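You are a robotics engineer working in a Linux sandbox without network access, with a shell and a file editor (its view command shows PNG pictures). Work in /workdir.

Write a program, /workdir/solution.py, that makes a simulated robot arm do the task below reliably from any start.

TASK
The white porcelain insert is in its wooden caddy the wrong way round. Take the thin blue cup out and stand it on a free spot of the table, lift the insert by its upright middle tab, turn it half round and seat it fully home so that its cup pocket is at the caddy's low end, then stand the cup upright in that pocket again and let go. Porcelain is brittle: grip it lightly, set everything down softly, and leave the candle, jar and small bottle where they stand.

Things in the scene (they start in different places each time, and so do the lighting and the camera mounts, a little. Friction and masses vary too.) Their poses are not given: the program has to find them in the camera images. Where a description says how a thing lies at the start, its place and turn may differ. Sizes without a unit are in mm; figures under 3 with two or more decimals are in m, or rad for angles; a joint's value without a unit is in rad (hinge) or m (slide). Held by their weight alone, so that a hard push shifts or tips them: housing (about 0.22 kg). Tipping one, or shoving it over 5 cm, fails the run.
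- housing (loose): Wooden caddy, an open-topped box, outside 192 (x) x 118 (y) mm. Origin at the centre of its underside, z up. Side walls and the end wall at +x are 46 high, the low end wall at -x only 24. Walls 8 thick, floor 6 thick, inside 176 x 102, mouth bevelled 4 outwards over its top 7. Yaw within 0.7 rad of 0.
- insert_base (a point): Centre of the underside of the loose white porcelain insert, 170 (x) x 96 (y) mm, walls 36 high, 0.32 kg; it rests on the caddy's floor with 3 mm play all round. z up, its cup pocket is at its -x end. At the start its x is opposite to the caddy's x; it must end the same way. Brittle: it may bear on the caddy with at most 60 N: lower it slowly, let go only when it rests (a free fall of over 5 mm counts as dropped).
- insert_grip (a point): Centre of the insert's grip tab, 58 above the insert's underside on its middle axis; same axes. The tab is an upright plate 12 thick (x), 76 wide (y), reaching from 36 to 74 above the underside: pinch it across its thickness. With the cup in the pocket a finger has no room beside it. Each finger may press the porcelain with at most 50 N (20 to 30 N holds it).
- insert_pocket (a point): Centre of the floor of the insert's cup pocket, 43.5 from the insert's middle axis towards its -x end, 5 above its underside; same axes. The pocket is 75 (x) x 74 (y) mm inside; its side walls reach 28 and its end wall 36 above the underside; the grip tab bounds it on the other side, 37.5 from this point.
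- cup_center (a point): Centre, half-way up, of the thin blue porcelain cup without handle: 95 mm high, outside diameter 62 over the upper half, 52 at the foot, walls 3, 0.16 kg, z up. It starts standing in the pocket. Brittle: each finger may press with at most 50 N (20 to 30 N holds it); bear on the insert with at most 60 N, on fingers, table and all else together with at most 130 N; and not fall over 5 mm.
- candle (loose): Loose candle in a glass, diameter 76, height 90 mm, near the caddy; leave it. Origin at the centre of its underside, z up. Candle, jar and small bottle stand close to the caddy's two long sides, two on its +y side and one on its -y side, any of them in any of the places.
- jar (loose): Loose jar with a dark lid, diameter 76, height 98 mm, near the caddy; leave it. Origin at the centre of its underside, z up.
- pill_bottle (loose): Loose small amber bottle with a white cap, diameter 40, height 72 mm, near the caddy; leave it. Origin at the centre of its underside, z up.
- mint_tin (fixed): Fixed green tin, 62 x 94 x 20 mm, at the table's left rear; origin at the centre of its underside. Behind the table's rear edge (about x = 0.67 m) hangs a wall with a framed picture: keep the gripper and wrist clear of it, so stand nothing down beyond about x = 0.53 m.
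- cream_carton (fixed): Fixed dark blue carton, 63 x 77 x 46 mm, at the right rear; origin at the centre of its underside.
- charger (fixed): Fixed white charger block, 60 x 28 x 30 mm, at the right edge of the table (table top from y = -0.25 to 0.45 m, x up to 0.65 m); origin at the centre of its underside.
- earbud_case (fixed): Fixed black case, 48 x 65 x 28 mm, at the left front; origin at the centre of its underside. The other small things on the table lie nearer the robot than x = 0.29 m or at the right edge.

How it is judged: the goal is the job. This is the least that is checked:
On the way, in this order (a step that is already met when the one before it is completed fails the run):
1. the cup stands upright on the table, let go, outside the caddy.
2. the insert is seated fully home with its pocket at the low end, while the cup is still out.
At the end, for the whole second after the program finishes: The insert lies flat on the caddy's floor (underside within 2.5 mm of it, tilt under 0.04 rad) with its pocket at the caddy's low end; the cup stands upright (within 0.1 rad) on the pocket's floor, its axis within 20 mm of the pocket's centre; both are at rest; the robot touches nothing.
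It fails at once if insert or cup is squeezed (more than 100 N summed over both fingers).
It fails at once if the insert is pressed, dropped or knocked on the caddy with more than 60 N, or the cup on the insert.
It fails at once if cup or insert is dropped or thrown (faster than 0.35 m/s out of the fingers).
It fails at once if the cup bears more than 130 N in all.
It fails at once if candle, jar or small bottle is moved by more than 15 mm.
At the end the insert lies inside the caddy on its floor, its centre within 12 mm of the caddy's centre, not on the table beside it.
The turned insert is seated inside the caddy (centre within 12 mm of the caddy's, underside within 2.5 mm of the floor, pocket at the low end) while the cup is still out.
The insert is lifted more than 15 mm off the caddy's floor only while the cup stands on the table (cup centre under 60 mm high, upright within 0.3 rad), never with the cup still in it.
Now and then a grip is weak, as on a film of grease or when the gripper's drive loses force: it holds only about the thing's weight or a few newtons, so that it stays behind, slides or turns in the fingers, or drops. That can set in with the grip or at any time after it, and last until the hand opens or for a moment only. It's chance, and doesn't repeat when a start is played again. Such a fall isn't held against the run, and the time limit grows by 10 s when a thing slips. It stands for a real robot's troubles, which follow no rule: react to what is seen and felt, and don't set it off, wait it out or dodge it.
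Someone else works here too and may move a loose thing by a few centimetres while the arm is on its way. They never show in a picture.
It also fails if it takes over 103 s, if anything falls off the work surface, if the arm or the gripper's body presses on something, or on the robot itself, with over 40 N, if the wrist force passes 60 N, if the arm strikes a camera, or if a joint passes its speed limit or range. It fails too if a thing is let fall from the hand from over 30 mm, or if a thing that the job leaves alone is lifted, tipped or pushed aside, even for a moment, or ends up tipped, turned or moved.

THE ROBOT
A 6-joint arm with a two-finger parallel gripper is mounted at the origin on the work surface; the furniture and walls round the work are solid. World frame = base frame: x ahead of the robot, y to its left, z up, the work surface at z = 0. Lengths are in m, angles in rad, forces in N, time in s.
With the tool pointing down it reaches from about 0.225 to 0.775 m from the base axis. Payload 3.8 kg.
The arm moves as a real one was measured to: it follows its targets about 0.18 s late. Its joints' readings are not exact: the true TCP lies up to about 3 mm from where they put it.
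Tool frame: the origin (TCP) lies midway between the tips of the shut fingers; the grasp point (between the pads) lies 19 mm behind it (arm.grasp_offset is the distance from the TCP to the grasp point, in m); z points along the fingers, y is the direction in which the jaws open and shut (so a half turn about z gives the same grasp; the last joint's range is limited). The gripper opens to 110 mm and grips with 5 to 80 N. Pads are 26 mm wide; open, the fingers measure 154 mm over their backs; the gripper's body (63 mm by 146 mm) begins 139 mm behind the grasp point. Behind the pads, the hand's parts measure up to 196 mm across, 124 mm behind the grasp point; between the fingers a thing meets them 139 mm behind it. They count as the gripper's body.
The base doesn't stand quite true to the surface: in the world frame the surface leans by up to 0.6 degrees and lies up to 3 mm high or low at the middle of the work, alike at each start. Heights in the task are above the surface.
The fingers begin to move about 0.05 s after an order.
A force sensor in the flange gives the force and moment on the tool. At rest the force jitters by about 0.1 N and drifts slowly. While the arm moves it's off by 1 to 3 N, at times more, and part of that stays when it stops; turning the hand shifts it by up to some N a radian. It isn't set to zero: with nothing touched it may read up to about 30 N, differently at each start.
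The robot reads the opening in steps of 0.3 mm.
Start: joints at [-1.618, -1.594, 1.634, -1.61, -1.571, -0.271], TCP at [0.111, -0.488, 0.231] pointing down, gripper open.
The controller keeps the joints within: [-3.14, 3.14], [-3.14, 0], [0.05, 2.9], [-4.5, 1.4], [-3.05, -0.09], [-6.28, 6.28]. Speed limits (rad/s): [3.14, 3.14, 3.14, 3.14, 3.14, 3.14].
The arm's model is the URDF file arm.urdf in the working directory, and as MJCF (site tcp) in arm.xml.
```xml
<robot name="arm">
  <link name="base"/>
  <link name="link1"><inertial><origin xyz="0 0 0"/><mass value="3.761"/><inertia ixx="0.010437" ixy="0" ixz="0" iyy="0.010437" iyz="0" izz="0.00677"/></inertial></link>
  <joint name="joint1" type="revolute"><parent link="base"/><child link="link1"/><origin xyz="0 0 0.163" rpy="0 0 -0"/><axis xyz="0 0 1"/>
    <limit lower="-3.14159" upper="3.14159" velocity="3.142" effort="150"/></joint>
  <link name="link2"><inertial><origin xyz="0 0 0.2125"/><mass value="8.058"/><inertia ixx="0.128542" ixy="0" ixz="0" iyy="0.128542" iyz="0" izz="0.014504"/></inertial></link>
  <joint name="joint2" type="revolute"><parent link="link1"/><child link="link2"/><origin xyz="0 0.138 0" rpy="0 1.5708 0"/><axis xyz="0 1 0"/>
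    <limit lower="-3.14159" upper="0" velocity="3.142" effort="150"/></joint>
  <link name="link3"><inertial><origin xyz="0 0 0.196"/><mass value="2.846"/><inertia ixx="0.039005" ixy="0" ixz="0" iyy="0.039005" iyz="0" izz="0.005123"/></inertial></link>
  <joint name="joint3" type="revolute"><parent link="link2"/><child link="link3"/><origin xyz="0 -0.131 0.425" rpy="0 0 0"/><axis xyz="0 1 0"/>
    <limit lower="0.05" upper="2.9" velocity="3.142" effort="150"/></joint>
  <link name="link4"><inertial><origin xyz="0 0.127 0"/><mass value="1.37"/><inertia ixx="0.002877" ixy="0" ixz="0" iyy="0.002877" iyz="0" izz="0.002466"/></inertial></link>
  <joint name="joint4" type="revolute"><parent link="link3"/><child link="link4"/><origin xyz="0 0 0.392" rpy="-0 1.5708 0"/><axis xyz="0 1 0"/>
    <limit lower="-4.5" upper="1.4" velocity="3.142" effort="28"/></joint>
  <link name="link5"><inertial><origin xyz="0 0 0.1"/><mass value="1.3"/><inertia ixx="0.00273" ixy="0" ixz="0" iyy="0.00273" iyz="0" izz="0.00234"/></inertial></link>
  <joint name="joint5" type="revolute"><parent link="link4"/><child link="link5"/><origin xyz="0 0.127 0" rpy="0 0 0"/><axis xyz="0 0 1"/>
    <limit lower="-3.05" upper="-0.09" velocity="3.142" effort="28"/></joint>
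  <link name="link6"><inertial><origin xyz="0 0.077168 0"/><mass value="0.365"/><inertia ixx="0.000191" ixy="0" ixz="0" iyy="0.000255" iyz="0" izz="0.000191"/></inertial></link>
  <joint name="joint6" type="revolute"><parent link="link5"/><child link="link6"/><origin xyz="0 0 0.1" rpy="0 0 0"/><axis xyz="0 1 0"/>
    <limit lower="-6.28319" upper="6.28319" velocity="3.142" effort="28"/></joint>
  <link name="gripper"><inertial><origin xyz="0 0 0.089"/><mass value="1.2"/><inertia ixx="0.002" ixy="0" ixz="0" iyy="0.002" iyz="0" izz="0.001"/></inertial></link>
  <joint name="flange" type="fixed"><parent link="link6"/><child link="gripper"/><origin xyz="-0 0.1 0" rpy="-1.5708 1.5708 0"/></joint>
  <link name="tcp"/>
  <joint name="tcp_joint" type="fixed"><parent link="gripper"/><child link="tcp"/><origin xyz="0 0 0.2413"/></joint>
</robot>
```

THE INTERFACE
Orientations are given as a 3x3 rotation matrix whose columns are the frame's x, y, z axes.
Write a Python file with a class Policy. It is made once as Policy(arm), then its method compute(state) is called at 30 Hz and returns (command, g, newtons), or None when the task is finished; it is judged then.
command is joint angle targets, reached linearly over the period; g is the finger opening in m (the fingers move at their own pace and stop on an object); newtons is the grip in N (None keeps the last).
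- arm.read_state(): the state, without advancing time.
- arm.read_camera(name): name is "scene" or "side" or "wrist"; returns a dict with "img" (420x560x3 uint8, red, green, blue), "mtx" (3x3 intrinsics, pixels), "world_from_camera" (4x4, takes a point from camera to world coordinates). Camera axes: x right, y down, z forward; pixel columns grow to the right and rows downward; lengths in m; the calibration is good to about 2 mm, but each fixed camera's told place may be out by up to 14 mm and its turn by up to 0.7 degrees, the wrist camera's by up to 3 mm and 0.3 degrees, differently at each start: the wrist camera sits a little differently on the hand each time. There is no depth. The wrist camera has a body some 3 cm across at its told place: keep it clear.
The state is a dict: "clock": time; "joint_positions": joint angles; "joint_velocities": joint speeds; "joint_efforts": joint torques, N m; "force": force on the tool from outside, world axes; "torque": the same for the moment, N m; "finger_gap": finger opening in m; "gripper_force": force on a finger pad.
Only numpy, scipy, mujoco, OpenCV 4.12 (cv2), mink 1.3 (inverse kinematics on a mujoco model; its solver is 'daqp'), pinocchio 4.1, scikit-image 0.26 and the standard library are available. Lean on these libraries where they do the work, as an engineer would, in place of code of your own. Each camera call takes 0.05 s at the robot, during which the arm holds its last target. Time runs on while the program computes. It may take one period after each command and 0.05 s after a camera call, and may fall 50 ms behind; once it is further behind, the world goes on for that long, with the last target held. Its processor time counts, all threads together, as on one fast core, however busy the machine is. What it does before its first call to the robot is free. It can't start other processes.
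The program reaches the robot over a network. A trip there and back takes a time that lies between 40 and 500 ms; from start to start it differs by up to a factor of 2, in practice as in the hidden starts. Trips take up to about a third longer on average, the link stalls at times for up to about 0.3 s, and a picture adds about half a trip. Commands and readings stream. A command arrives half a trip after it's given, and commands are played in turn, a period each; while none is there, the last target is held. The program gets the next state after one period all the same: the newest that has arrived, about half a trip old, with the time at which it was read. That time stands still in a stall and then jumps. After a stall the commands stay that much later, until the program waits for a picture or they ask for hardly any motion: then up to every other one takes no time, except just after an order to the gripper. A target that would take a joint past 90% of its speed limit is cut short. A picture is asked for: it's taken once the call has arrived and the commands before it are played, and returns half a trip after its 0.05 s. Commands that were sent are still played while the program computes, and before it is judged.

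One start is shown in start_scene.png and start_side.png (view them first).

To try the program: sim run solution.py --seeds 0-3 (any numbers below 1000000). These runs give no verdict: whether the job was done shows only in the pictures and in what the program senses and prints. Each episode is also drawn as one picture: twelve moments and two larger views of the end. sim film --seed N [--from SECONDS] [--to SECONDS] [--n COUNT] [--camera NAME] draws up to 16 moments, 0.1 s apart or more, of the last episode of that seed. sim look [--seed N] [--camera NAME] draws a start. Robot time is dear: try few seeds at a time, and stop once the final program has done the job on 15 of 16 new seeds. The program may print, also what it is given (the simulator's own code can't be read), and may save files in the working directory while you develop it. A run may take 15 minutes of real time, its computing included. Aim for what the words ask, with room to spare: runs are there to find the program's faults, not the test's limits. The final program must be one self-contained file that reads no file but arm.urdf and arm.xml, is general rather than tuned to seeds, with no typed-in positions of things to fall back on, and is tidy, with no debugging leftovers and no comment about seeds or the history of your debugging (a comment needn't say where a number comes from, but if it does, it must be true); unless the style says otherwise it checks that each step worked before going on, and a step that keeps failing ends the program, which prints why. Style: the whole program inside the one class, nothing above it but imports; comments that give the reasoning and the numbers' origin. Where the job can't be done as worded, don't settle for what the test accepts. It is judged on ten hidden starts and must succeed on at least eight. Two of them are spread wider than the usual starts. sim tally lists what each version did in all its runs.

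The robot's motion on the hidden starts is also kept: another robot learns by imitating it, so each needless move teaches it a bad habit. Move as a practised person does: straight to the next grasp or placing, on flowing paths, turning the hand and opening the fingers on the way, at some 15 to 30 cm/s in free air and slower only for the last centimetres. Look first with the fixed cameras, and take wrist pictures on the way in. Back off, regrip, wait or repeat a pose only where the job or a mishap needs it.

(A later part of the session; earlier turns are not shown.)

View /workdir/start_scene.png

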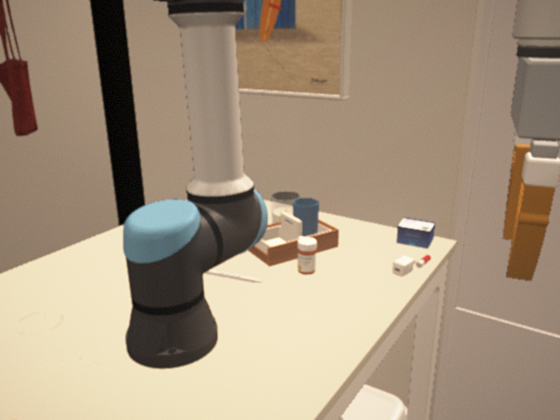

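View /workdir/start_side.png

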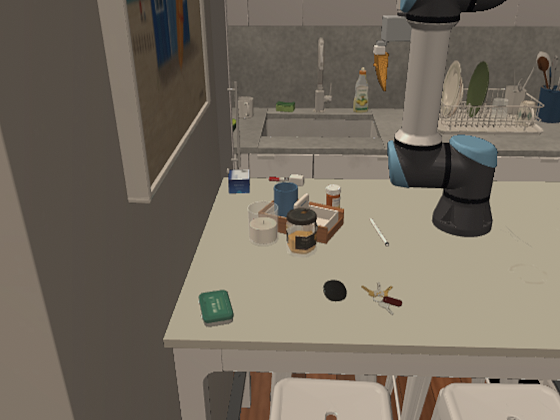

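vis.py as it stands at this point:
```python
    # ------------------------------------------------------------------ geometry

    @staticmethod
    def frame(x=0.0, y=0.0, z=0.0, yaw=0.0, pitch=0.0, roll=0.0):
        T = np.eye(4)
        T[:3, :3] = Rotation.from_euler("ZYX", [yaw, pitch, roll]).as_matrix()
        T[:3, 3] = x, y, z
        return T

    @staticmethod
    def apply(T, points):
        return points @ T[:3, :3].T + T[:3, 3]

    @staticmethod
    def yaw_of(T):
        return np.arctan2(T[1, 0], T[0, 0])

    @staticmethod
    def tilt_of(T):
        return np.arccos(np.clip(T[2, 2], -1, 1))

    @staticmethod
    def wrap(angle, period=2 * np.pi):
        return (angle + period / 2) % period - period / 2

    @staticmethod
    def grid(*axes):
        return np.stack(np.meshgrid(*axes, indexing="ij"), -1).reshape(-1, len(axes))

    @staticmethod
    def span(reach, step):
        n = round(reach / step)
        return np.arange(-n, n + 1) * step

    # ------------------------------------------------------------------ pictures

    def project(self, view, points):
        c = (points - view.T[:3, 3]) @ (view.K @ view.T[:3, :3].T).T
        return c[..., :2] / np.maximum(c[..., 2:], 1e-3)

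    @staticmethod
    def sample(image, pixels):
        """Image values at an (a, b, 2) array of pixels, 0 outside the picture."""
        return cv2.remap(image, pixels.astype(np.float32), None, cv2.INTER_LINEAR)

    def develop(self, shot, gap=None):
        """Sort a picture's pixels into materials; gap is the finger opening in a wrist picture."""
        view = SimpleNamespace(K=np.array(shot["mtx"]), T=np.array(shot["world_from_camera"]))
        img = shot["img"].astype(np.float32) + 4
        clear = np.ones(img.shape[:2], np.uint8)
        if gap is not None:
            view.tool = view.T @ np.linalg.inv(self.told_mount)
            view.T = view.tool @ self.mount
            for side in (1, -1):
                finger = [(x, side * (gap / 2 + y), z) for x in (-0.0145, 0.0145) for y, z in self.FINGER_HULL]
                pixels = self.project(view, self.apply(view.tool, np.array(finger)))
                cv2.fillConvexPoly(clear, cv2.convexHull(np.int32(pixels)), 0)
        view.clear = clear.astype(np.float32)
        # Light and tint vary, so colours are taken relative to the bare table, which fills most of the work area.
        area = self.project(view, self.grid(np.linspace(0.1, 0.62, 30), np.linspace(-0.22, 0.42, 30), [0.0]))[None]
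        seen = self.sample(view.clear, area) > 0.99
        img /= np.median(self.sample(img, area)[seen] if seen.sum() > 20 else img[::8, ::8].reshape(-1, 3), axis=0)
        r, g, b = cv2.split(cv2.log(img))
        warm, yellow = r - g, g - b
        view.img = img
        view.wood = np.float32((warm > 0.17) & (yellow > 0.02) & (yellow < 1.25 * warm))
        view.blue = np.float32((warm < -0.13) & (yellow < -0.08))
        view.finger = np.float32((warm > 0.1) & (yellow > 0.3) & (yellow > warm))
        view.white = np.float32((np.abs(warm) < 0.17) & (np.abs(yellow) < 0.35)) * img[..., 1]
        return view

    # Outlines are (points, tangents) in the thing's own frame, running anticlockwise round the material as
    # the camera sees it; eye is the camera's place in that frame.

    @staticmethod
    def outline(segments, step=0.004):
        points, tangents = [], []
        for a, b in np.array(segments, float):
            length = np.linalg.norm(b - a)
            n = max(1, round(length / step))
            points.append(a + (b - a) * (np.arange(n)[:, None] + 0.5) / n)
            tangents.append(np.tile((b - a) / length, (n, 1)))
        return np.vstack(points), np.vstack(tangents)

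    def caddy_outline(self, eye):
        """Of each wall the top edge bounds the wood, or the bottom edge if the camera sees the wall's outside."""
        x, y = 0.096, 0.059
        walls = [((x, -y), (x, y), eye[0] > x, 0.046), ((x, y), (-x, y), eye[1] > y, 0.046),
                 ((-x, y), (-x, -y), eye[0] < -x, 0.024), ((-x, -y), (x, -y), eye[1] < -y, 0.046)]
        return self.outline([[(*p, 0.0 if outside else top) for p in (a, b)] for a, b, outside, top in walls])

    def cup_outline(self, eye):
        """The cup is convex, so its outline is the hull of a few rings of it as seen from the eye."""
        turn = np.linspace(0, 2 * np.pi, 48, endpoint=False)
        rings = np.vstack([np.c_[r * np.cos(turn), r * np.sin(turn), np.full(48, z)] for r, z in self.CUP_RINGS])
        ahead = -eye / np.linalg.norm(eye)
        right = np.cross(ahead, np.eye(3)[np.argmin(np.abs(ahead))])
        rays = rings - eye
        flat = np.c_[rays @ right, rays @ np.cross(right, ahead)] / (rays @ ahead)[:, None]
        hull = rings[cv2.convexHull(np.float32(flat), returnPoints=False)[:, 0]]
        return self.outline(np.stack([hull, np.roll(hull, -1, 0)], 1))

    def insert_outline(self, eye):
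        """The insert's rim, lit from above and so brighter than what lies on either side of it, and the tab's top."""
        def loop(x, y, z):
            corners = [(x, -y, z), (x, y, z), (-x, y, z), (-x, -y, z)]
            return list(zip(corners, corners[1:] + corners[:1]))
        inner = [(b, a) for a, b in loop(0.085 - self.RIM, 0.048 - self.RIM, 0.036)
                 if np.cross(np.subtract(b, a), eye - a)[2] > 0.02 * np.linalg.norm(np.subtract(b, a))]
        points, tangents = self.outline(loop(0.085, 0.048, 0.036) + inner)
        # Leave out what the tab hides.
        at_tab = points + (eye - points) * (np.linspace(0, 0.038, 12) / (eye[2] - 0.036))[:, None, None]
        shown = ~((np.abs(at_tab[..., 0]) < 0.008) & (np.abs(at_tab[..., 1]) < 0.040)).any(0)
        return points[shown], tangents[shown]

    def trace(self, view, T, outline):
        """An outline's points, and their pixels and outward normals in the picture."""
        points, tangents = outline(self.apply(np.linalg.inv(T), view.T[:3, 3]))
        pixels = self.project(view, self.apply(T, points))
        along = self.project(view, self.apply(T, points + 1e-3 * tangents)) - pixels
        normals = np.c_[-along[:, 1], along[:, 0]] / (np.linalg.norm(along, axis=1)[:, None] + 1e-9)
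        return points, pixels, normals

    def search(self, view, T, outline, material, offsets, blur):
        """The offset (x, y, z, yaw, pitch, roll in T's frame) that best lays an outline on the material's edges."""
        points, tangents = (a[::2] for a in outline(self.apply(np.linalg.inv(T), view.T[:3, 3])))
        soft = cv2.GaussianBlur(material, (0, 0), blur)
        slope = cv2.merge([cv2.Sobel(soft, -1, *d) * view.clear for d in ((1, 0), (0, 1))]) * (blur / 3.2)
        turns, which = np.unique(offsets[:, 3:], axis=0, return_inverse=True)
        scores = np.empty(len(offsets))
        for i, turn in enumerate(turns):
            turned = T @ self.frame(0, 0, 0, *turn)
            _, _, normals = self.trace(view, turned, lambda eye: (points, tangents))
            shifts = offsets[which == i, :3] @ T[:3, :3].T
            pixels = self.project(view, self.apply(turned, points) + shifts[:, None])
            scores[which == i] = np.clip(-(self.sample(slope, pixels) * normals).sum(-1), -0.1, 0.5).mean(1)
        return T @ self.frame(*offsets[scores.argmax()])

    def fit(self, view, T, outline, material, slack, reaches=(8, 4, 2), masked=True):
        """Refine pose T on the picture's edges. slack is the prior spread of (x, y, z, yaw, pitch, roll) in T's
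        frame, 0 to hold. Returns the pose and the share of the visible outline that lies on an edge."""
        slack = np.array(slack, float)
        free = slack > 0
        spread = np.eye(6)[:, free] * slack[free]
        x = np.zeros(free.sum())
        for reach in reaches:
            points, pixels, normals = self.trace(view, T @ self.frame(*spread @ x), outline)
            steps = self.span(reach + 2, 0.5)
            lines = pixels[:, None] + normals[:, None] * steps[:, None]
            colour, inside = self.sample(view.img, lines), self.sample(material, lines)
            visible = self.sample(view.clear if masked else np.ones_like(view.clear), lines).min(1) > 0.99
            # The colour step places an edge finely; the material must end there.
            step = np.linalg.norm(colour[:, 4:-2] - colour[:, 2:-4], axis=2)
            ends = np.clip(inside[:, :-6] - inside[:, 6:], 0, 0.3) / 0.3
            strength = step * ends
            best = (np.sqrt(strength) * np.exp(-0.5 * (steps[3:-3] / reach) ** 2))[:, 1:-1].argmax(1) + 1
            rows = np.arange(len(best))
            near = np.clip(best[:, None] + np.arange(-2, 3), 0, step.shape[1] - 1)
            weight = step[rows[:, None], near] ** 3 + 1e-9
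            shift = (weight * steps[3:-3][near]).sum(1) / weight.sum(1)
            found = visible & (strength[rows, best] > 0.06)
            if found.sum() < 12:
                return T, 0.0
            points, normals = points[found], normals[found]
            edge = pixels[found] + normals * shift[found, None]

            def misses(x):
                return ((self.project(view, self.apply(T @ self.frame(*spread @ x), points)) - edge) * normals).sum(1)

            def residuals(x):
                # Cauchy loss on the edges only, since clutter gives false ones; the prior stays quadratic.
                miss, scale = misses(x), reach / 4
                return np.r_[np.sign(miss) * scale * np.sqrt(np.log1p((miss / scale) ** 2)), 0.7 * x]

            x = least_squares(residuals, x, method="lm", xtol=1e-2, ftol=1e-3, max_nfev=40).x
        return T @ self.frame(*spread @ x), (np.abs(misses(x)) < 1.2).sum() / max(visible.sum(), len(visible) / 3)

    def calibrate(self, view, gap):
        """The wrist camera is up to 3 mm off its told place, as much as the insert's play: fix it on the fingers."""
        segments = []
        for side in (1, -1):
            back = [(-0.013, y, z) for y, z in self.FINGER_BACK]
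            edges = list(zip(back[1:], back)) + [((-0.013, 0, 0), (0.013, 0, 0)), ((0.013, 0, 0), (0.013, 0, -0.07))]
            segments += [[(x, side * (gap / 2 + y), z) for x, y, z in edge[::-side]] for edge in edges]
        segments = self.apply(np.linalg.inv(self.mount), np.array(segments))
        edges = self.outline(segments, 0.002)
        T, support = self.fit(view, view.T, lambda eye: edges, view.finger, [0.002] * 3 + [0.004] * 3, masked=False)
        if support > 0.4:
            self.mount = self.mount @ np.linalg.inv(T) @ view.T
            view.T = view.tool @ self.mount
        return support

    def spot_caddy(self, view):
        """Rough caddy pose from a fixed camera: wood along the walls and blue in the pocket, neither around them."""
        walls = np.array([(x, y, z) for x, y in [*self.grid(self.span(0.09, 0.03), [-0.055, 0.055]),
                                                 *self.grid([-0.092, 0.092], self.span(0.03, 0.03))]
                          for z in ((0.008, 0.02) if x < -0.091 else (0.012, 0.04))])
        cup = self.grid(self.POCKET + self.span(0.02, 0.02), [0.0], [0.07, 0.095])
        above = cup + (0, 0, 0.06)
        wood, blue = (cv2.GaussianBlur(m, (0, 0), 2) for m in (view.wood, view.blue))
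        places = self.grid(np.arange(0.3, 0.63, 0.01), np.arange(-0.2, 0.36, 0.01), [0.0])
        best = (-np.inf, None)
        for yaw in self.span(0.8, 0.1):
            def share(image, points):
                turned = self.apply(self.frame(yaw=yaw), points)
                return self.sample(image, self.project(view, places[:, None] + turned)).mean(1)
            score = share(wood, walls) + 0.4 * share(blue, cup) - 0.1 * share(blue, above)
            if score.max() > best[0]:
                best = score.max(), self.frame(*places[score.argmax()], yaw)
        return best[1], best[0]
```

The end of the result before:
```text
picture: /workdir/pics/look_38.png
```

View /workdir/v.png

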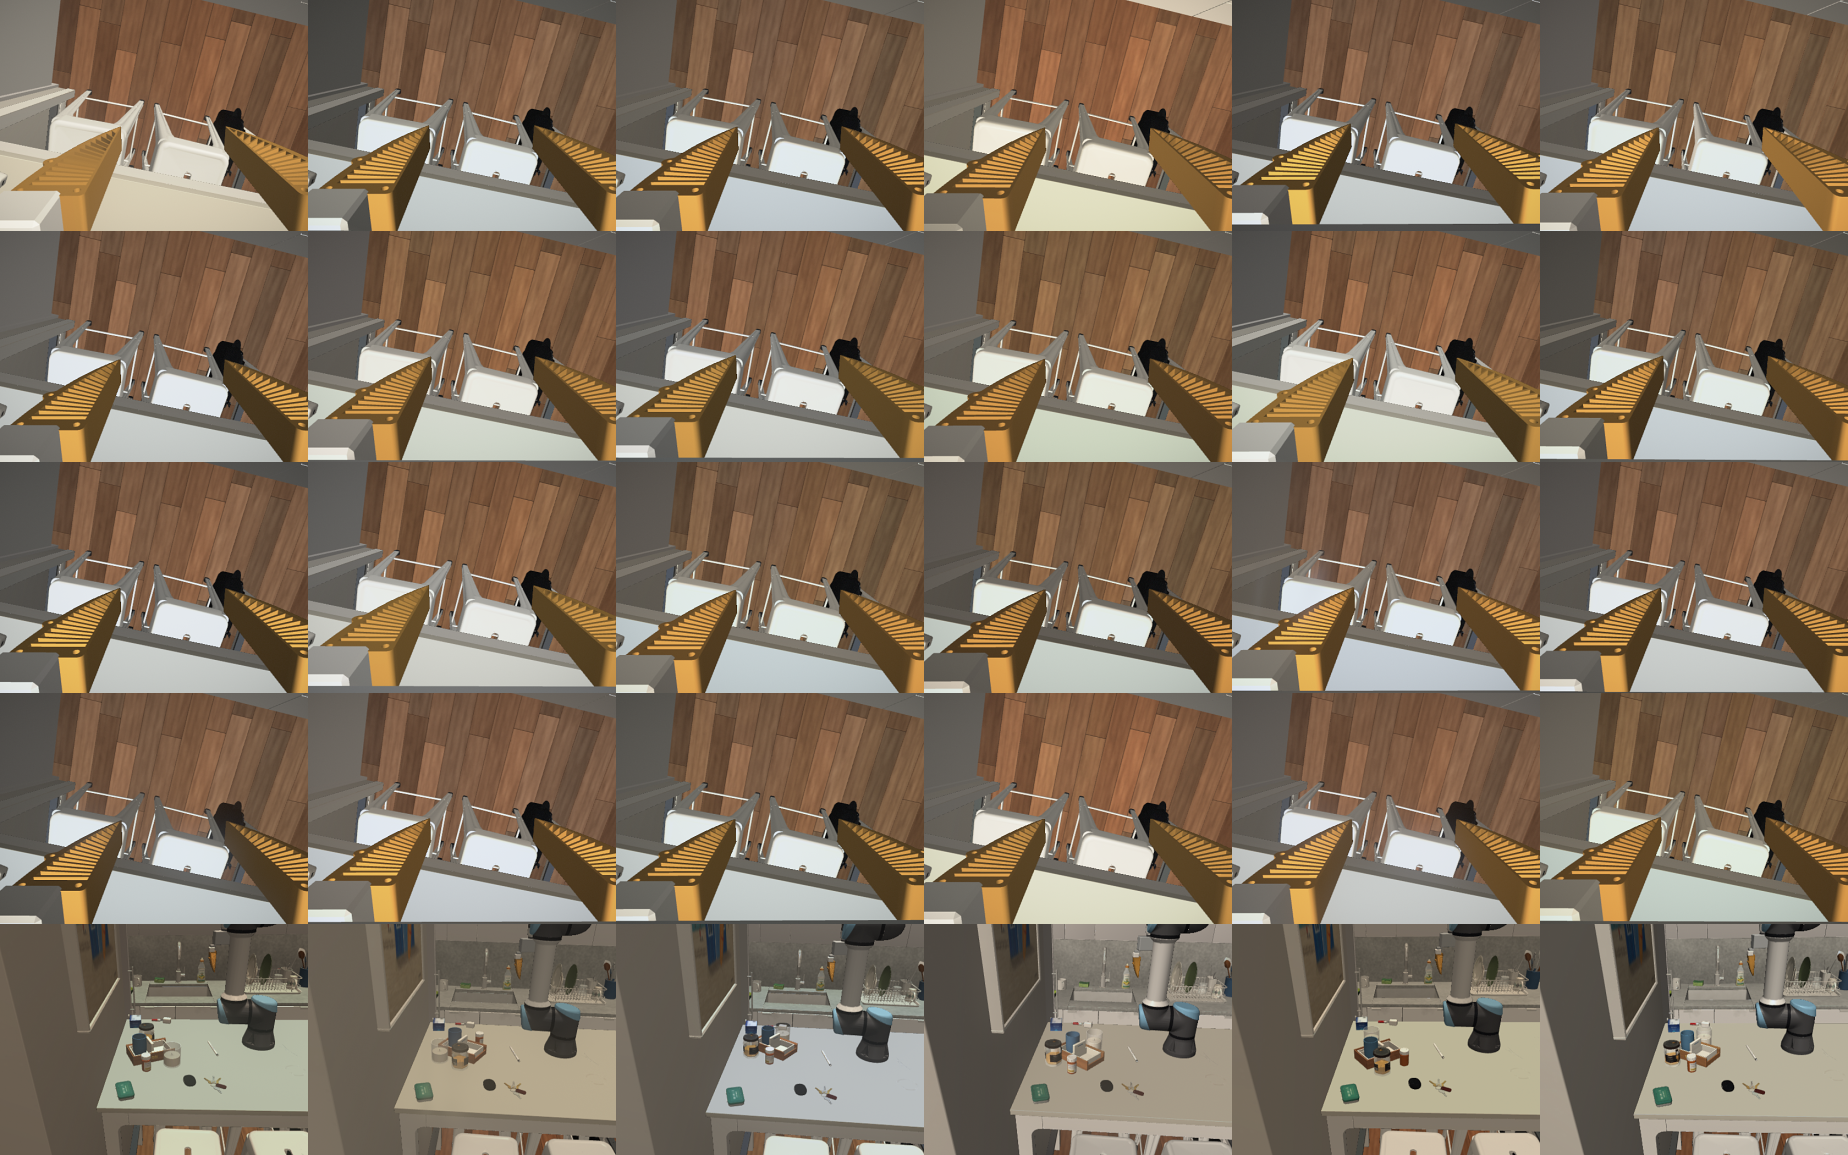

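```bash
cd /workdir; python - <<'E'
v=open('vis.py').read()
a=v.index("        r, g, b = cv2.split"); b=v.index("        return view\n")
v=v[:a]+'''        tone = cv2.log(img[..., 0] / img[..., 2])  # about +0.75 on wood and fingers, -0.7 on the cup, 0 on white
        view.img, view.tone = img, tone
        view.warm = np.clip((tone - 0.1) / 0.3, 0, 1)  # soft, since a smudge on the lens pales the colours
        view.blue = np.clip((-tone - 0.15) / 0.25, 0, 1)
        view.white = (1 - view.warm) * (1 - view.blue) * img[..., 1]
'''+v[b:]
v=v.replace("view.finger","view.warm")
a=v.index("        wood, blue = (cv2"); b=v.index("        places = ")
v=v[:a]+'''        wood, blue = (cv2.GaussianBlur(np.clip(m / 0.35, 0, 1), (0, 0), 2) for m in (view.tone, -view.tone))
'''+v[b:]
head='''import cv2
import mink
import mujoco
import numpy as np
from collections import deque
from scipy.optimize import least_squares
from scipy.spatial.transform import Rotation
from types import SimpleNamespace


class Policy:
    DT = 1 / 30
    FLOOR, POCKET, POCKET_FLOOR, RIM = 0.006, 0.0435, 0.005, 0.003
    CUP_HALF = 0.0475
    CUP_RINGS = ((0.026, -0.0475), (0.0308, 0.0), (0.0308, 0.0475))
    FINGER_BACK = ((0.0043, -0.004), (0.0081, -0.01), (0.0133, -0.02), (0.0181, -0.03), (0.0223, -0.04),
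                   (0.0262, -0.05), (0.0295, -0.06))
    FINGER_HULL = ((-0.001, 0.001), (0.004, 0.001), (0.015, -0.02), (0.024, -0.04), (0.04, -0.075), (0.046, -0.1),
                   (0.046, -0.17), (-0.001, -0.17))
    FAST, BRISK, NEAR, CREEP = 0.28, 0.18, 0.06, 0.008
    GRIP = 22
    CLEAR = 0.125

    class Mishap(Exception):
        pass

    def __init__(self, arm):
        cv2.setNumThreads(1)
        self.arm = arm
        model = mujoco.MjModel.from_xml_path("arm.xml")
        self.commanded, self.measured = mink.Configuration(model), mink.Configuration(model)
        self.task = mink.FrameTask("tcp", "site", position_cost=1.0, orientation_cost=0.3)
        self.limits = [mink.ConfigurationLimit(model)]
        self.opening, self.holding = 0.11, None
        self.forces = deque(maxlen=15)
        self.calibrated = False
        self.steps = self.job()

    def compute(self, state):
        self.state = state
        self.forces.append(state["force"])
        return next(self.steps, None)

    def note(self, *a):
        pass

    def job(self):
        try:
            yield from self.survey()
            for step in (self.take_cup_out, self.turn_insert, self.put_cup_back):
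                for attempt in range(3):
                    try:
                        yield from step()
                        break
                    except self.Mishap as mishap:
                        print(f"{self.state['clock']:.1f} s, {step.__name__}: {mishap}")
                        yield from self.release(0.09)
                        yield from self.move((self.at_height(0.17), self.BRISK))
                        self.look()
                else:
                    raise self.Mishap(f"{step.__name__} keeps failing")
        except self.Mishap as mishap:
            print("Giving up:", mishap)

    def survey(self):
        self.commanded.update(self.state["joint_positions"])
        tool = self.tool()
        self.pose = self.pose_of(tool, 0)
        self.told_mount = self.mount = np.linalg.inv(tool) @ self.arm.read_camera("wrist")["world_from_camera"]
        self.caddy, score = self.spot_caddy(self.develop(self.arm.read_camera("side")))
        self.note("side", self.caddy, score)
        x, y = self.caddy[:2, 3]
        yield from self.move((np.array([x + 0.01, y - 0.06, 0.22, self.yaw_of(self.caddy) / 2, 0, 0]), 0.3))
        view = self.look()
        self.caddy = self.frame(x, y)
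        self.find_caddy(view, 0.084, 0.84)
        self.insert = self.caddy @ self.frame(z=self.FLOOR, yaw=np.pi)
        self.cup = self.insert @ self.in_pocket()
        self.free = np.zeros((140, 90), bool)
        self.map_table(view)

    def in_pocket(self):
        return self.frame(-self.POCKET, 0, self.POCKET_FLOOR + self.CUP_HALF)

    def take_cup_out(self):
        yaw = self.yaw_of(self.caddy)
        yaw -= np.clip(yaw, -0.3, 0.3)
        yield from self.pick_cup(yaw)
        spot = self.free_spot()
        target = self.frame(*spot, self.caddy[2, 3] + self.CUP_HALF, self.yaw_of(self.cup))
        yield from self.carry(target, self.CLEAR + self.CUP_HALF, 0.03)
        view = self.look()
        self.check_hold(view, self.cup_outline, view.blue)
        yield from self.set_down(target)
        self.cup = self.tool() @ self.holding
        yield from self.release(0.084)

    def turn_insert(self):
        yaw = self.yaw_of(self.caddy) + np.pi / 2
        yield from self.reach(np.r_[self.insert[:2, 3], self.CLEAR, yaw, 0, 0], 0.04)
        view = self.look()
        self.find_caddy(view)
        self.insert, support = self.fit(view, self.caddy @ self.frame(z=self.FLOOR, yaw=np.pi), self.insert_outline,
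                                        view.white, [0.003, 0.003, 0.0, 0.03, 0, 0], (5, 3, 2))
        self.note("insert", self.insert, support, view, self.insert_outline)
        grasp = np.r_[self.insert[:2, 3], self.insert[2, 3] + 0.037, self.yaw_of(self.insert @ self.frame(yaw=np.pi)) + np.pi / 2, 0, 0]
        yield from self.grasp(grasp, self.insert, 0.012)
        top = self.at_height(self.pose[2] + 0.115)
        turned = top - (0, 0, 0, np.pi, 0, 0)
        self.note("turn")
        yield from self.move((top, self.BRISK), (turned, 0.2), (turned - (0, 0, 0.06, 0, 0, 0), self.BRISK), blend=0.015)
        view = self.look()
        self.check_hold(view, self.insert_outline, view.white)
        self.hide(view, view.tool @ self.holding, self.grid([-0.087, 0.087], [-0.05, 0.05], [0, 0.036]))
        self.find_caddy(view)
        yield from self.set_down(self.caddy @ self.frame(z=self.FLOOR))
        self.insert = self.tool() @ self.holding
        yield from self.release(0.04)

    def put_cup_back(self):
        yaw = self.yaw_of(self.caddy)
        yield from self.pick_cup(yaw - 0.6)
        turn = self.yaw_of(self.cup) + 0.6
        target = self.frame(*(self.insert @ self.in_pocket())[:3, 3], turn)
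        yield from self.carry(target, self.CLEAR + self.CUP_HALF, 0.08)
        view = self.look()
        self.check_hold(view, self.cup_outline, view.blue)
        self.hide(view, view.tool @ self.holding, self.trace(view, view.tool @ self.holding, self.cup_outline)[0])
        self.find_caddy(view)
        target = self.frame(*(self.caddy @ self.frame(z=self.FLOOR) @ self.in_pocket())[:3, 3], turn)
        yield from self.set_down(target)
        self.cup = self.tool() @ self.holding
        yield from self.release(0.08)
        yield from self.move((self.at_height(0.16), self.BRISK))
        view = self.look()
        self.find_caddy(view)
        self.find_cup(view)
        self.note("final", np.linalg.inv(self.caddy) @ self.cup)

    def pick_cup(self, yaw):
        yield from self.reach(np.r_[self.cup[:2, 3], max(self.CLEAR, self.cup[2, 3] + 0.072), yaw, 0, 0], 0.084)
        view = self.look()
        self.find_cup(view)
        self.map_table(view)
        yield from self.grasp(np.r_[self.cup[:2, 3], self.cup[2, 3] + 0.004, yaw, 0, 0], self.cup, 0.062)

    def reach(self, pose, opening):
        legs = [(self.at_height(self.CLEAR + 0.02), self.FAST)] if self.pose[2] < self.CLEAR - 0.01 else []
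        yield from self.move(*legs, (pose, self.FAST), opening=opening)

    def grasp(self, pose, thing, width):
        above = np.r_[pose[:2], self.pose[2] - 0.018, pose[3:]]
        yield from self.move((above, self.BRISK), (pose + (0, 0, 0.012, 0, 0, 0), self.BRISK), (pose, self.NEAR), blend=0.012)
        yield from self.wait(0.1)
        self.opening = 0.0
        self.note("close")
        for _ in range(45):
            yield self.command()
            if self.state["gripper_force"] > 0.6 * self.GRIP:
                break
        self.note("closed", self.state["finger_gap"])
        if abs(self.state["finger_gap"] - width) > 0.005:
            raise self.Mishap("missed the grasp")
        self.holding = np.linalg.inv(self.matrix(pose)) @ thing
        self.width = width

    def carry(self, target, height, short):
        pose = self.pose_for(target)
        rise = height - (self.matrix(self.pose) @ self.holding)[2, 3]
        up = self.at_height(self.pose[2] + rise)
        yield from self.move((up, self.FAST), (np.r_[pose[:2], up[2], pose[3:]], self.FAST),
                             (pose + (0, 0, short, 0, 0, 0), self.FAST), blend=0.045)

    def pose_for(self, target):
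        return self.pose_of(target @ np.linalg.inv(self.holding), self.pose[3])

    def check_hold(self, view, outline, material):
        seen, support = self.fit(view, view.tool @ self.holding, outline, material, [0.003, 0.003, 0.005, 0.01, 0.02, 0.02])
        self.note("hold", np.linalg.inv(view.tool @ self.holding) @ seen, support, view, outline, seen)

    def set_down(self, target):
        pose = self.pose_for(target)
        def at(dz):
            return pose + (0, 0, dz, 0, 0, 0)
        first = self.pose[2] - pose[2] - 0.008
        self.note("lower", pose[2])
        for _ in self.move((at(first), self.BRISK), (at(0.02), 0.1), (at(0.004), 0.04), (at(-0.008), self.CREEP), blend=0.005, ):
            yield _
            push = np.mean(list(self.forces)[-2:], 0)[2] - np.median(list(self.forces)[:8], 0)[2]
            if push > 3.5 and self.tool()[2, 3] < pose[2] + 0.012:
                break
        else:
            raise self.Mishap("no touch")
        z = self.tool()[2, 3]
        self.note("touch", (z - pose[2]) * 1000, push)
        self.pose = self.at_height(z)
        yield from self.wait(0.2)

    def release(self, opening):
        self.holding, self.opening = None, opening
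        self.note("release")
        for _ in range(30):
            yield self.command()
            if self.state["finger_gap"] > opening - 0.012:
                break

    # ------------------------------------------------------------------ motion

    def matrix(self, pose):
        return self.frame(*pose) @ np.diag([1.0, -1, -1, 1])

    def pose_of(self, T, yaw):
        angles = Rotation.from_matrix(T[:3, :3] * (1, -1, -1)).as_euler("ZYX")
        return np.r_[T[:3, 3], yaw + self.wrap(angles[0] - yaw), angles[1:]]

    def at_height(self, z):
        return np.r_[self.pose[:2], z, self.pose[3:]]

    def tool(self):
        self.measured.update(self.state["joint_positions"])
        return self.measured.get_transform_frame_to_world("tcp", "site").as_matrix()

    def command(self):
        self.task.set_target(mink.SE3.from_matrix(self.matrix(self.pose)))
        for _ in range(2):
            velocity = mink.solve_ik(self.commanded, [self.task], self.DT, "daqp", damping=1e-6, limits=self.limits)
            self.commanded.integrate_inplace(velocity, self.DT)
        return self.commanded.q.copy(), self.opening, self.GRIP

    def wait(self, seconds):
        for _ in range(round(seconds / self.DT)):
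            yield self.command()

    def plan(self, legs, blend):
        weight = np.array([1, 1, 1, 0.11, 0.11, 0.11])
        corners = np.array([self.pose] + [pose for pose, _ in legs]) * weight
        lengths = np.linalg.norm(np.diff(corners, axis=0), axis=1) + 1e-9
        points, caps, start = [corners[:1]], [[0.0]], corners[0]
        for i, (_, speed) in enumerate(legs):
            corner, last = corners[i + 1], i == len(legs) - 1
            cut = 0 if last else min(blend, lengths[i] / 2, lengths[i + 1] / 2)
            end = corner + (corners[i] - corner) * cut / lengths[i]
            n = int(np.linalg.norm(end - start) / 0.0005) + 2
            points.append(np.linspace(start, end, n)[1:])
            caps.append(np.full(n - 1, speed))
            if not last:
                start = corner + (corners[i + 2] - corner) * cut / lengths[i + 1]
                u = np.linspace(0, 1, 21)[1:, None]
                points.append((1 - u) ** 2 * end + 2 * u * (1 - u) * corner + u ** 2 * start)
                bend = np.linalg.norm(end + start - 2 * corner) / (cut + 1e-9) ** 2
                caps.append(np.minimum(np.linspace(speed, legs[i + 1][1], 20), np.sqrt(1.5 / (bend + 1e-9))))
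        points, v = np.vstack(points), np.concatenate(caps)
        s = np.r_[0, np.cumsum(np.linalg.norm(np.diff(points, axis=0), axis=1))]
        v[-1] = 0
        gain = 2 * 0.8 * s
        v = np.sqrt(np.minimum(np.minimum.accumulate(v ** 2 - gain) + gain,
                               np.minimum.accumulate((v ** 2 + gain)[::-1])[::-1] - gain).clip(1e-6))
        t = np.r_[0, np.cumsum(2 * np.diff(s) / (v[1:] + v[:-1]))]
        ticks = np.arange(1, t[-1] / self.DT + 1) * self.DT
        return np.column_stack([np.interp(ticks, t, column) for column in points.T]) / weight

    def move(self, *legs, blend=0.04, opening=None):
        for self.pose in self.plan(legs, blend):
            if opening is not None and self.pose[2] > self.CLEAR - 0.015:
                self.opening = opening
            yield self.command()
            if self.holding is not None and self.state["finger_gap"] < self.width - 0.007:
                raise self.Mishap("it slipped out of the fingers")

    # ------------------------------------------------------------------ finding

    def look(self):
        shot = self.arm.read_camera("wrist")
        self.state = self.arm.read_state()
        view = self.develop(shot, self.state["finger_gap"])
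        if not self.calibrated:
            self.calibrated = self.calibrate(view, self.state["finger_gap"]) > 0.4
            self.note("mount", np.linalg.inv(self.told_mount) @ self.mount)
        return view

    def hide(self, view, T, points):
        cv2.fillConvexPoly(view.clear, cv2.convexHull(np.int32(self.project(view, self.apply(T, points)))), 0)

    def find_caddy(self, view, reach=0.048, turn=0.28):
        shifts = self.span(reach, 0.006)
        T = self.search(view, self.caddy, self.caddy_outline, view.warm,
                        self.grid(shifts, shifts, [0], self.span(turn, 0.07), [0], [0]), 4)
        self.caddy, support = self.fit(view, T, self.caddy_outline, view.warm, [0.01, 0.01, 0.003, 0.1, 0, 0])
        self.note("caddy", self.caddy, support, view, self.caddy_outline)

    def find_cup(self, view):
        shifts = self.span(0.06, 0.004)
        T = self.search(view, self.frame(*self.cup[:3, 3]), self.cup_outline, view.blue,
                        self.grid(shifts, shifts, [0], [0], [0], [0]), 4)
        self.cup, support = self.fit(view, T, self.cup_outline, view.blue, [0.01, 0.01, 0.0, 0, 0, 0])
        self.note("cup", self.cup, support, view, self.cup_outline)

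    def cells(self):
        return self.grid(-0.25 + 0.005 * np.arange(140), 0.2 + 0.005 * np.arange(90))[:, ::-1].reshape(140, 90, 2)

    def map_table(self, view):
        smooth = cv2.GaussianBlur(view.img, (0, 0), 1)
        rough = cv2.morphologyEx(smooth, cv2.MORPH_GRADIENT, np.ones((7, 7))).max(2)
        bare = (rough < 0.045) & (np.abs(view.tone) < 0.12) & (np.abs(smooth[..., 1] - 1) < 0.25)
        pixels = self.project(view, np.dstack([self.cells(), np.zeros((140, 90))]))
        seen = self.sample(cv2.erode(view.clear, np.ones((9, 9))), pixels) > 0.99
        self.free[seen] = self.sample(np.float32(bare), pixels)[seen] > 0.5

    def free_spot(self):
        cells = self.cells()
        room = cv2.distanceTransform(np.pad(np.uint8(self.free), 1), cv2.DIST_L2, 5)[1:-1, 1:-1] * 0.005
        cost = np.linalg.norm(cells - self.caddy[:2, 3], axis=2) + 4 * np.maximum(0.08 - room, 0)
        cost[(room < 0.05) | (cells[..., 0] < 0.33) | (cells[..., 0] > 0.52)] = np.inf
        if np.isinf(cost.min()):
            raise self.Mishap("no free spot")
        k = np.unravel_index(cost.argmin(), cost.shape)
        self.note("spot", cells[k], room[k])
        return cells[k]

'''
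open('solution.py','w').write(head+v)
E
cat > mkdev.py <<'E'
import sys
s=open('solution.py').read()
s+='''

import pickle, time
Base=Policy
class Policy(Base):
    def __init__(self, arm):
        outer=self; self.shots=[]; self.log=[]; self.marks=[]; self.events=[]
        class A:
            grasp_offset=arm.grasp_offset
            def read_state(s): return arm.read_state()
            def read_camera(s,n):
                c=arm.read_camera(n); outer.shots.append((n,c,arm.read_state())); return c
        Base.__init__(self,A()); np.set_printoptions(precision=1,suppress=True,linewidth=200)
    def six(self,T): return np.r_[T[:3,3]*1000,np.degrees(Rotation.from_matrix(T[:3,:3]).as_euler('ZYX'))]
    def note(self,name,*a):
        o=[]
        for x in a:
            if isinstance(x,np.ndarray) and x.shape==(4,4): o.append(str(self.six(x)))
            elif isinstance(x,np.ndarray): o.append(str(x*1000))
            elif isinstance(x,(float,np.floating)): o.append('%.3f'%x)
        self.events.append('%.2f #%d %s %s'%(self.state['clock'],len(self.shots)-1,name,' '.join(o)))
    def fit(self,view,T,outline,*a,**k):
        r=Base.fit(self,view,T,outline,*a,**k)
        self.marks.append((len(self.shots)-1,self.trace(view,r[0],outline)[1],r[1])); return r
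    def compute(self,state):
        try: r=Base.compute(self,state)
        except Exception:
            import traceback; traceback.print_exc(); r=None
        if r is not None: self.log.append((state,self.pose.copy(),r[1],self.tool()[:3,3]))
        if r is None:
            n='data/r_%d.pkl'%int(time.time()*100)
            pickle.dump(dict(shots=self.shots,log=self.log,marks=self.marks,events=self.events,free=getattr(self,'free',None)),open(n,'wb')); print(n)
        return r
'''
open('dev.py','w').write(s)
E
cat > rep.py <<'E'
import pickle,sys,cv2,numpy as np,glob
f=sys.argv[1]; f=f if '/' in f else sorted(glob.glob('data/r_*'))[int(f)]
d=pickle.load(open(f,'rb')); print(f); print('\n'.join(d['events']))
ims=[]
for i,(n,c,st) in enumerate(d['shots']):
    if i<1: continue
    im=np.ascontiguousarray(c['img'][...,::-1])
    for k,px,sup in d['marks']:
        if k==i:
            for p in px:
                if np.abs(p).max()<2000: cv2.circle(im,tuple(np.int32(p*16)),10,(0,255,0) if sup>.55 else (0,0,255),-1,cv2.LINE_AA,4)
    cv2.putText(im,'#%d %.1f'%(i,st['clock']),(5,20),0,.7,(255,0,255),2); ims.append(im)
while len(ims)%4: ims.append(ims[0]*0)
cv2.imwrite('v.png',np.vstack([np.hstack(ims[i:i+4]) for i in range(0,len(ims),4)]))
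if len(sys.argv)>2:
    np.set_printoptions(precision=1,suppress=True,linewidth=200)
    for a,b in zip(sys.argv[2::2],sys.argv[3::2]):
      for st,p,g,t in d['log']:
        if float(a)<=st['clock']<=float(b): print('%.2f'%st['clock'],p[:3]*1000,t*1000,st['force'],np.round(st['torque']*100),'%.1f %.1f %.1f'%(g*1000,st['finger_gap']*1000,st['gripper_force']))
      print()
E
python mkdev.py; sim run dev.py --seeds 0; python rep.py -1
```

View /workdir/v.png

```text
seed 0: ran (45.22 s, 0.23 s of it while the program computed)
  peaks (forces smoothed over 0.04 s; joint_speed as a share of its limit): {'wrist_N': 47.12, 'joint_speed': 0.8}
  printed:
    6.2 s, take_cup_out: it slipped out of the fingers
    21.1 s, turn_insert: no touch
    31.8 s, turn_insert: no touch
    42.2 s, turn_insert: no touch
    Giving up: turn_insert keeps failing
    data/r_179921454508.pkl
seed 0 drawn, picture: /workdir/pics/film_5_0.png
1 run
data/r_179921454508.pkl
0.00 #1 side [470.  -20.    0.  -40.1   0.    0. ] 0.737
3.30 #2 mount [-1.4 -2.6  0.2  0.1  0.2  0.1]
3.30 #2 caddy [471.4 -51.    1.1 -38.4   0.    0. ] 0.955
4.43 #3 cup [504.8 -80.7  59.6   0.    0.    0. ] 0.865
5.20 #3 close 
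5.54 #3 closed 0.059
5.54 #3 spot [ 335. -115.] 0.069
6.23 #3 release 
7.98 #5 cup [505.8 -80.9  59.6   0.    0.    0. ] 0.875
8.74 #5 close 
9.07 #5 closed 0.058
9.07 #5 spot [ 335. -115.] 0.069
11.16 #6 hold [-2.3 -0.   4.5  0.  -1.2 -0.6] 0.898 [ 333.2 -115.1   97.1    0.    -1.2   -0.5]
11.16 #6 lower 0.053
12.25 #6 touch 1.431 8.686
12.45 #6 release 
14.54 #7 caddy [471.8 -50.7   0.9 -38.4   0.    0. ] 0.981
14.54 #7 insert [473.  -50.1   6.9 141.9   0.    0. ] 1.000
15.37 #7 close 
15.70 #7 closed 0.011
15.70 #7 turn 
19.12 #8 hold [ 0.  -0.2 -2.4 -0.  -0.1  0.4] 0.941 [472.6 -50.2  70.5 -38.    0.    0.3]
19.12 #8 caddy [469.4 -48.3   8.3 -38.5   0.    0. ] 0.943
19.12 #8 lower 0.051
21.12 #8 release 
25.02 #10 caddy [471.4 -50.5   1.1 -38.6   0.    0. ] 0.982
25.02 #10 insert [469.6 -48.9   7.1 141.5   0.    0. ] 1.000
25.86 #10 close 
26.23 #10 closed 0.011
26.23 #10 turn 
29.81 #11 hold [-0.1 -0.2 -2.5 -0.   0.2  0.4] 0.983 [469.1 -48.9  70.5 -38.4   0.3   0.4]
29.81 #11 caddy [469.  -48.1   8.3 -38.6   0.    0. ] 0.963
29.81 #11 lower 0.051
31.81 #11 release 
35.63 #13 caddy [471.  -50.1   1.1 -38.7   0.    0. ] 0.982
35.63 #13 insert [469.3 -48.8   7.1 141.3   0.    0. ] 1.000
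36.47 #13 close 
36.83 #13 closed 0.011
36.83 #13 turn 
40.20 #14 hold [-0.  -0.3 -2.5 -0.   0.   0.4] 0.933 [468.8 -48.9  70.5 -38.5   0.1   0.3]
40.20 #14 caddy [468.6 -47.7   8.1 -38.8   0.    0. ] 0.963
40.20 #14 lower 0.051
42.19 #14 release
```

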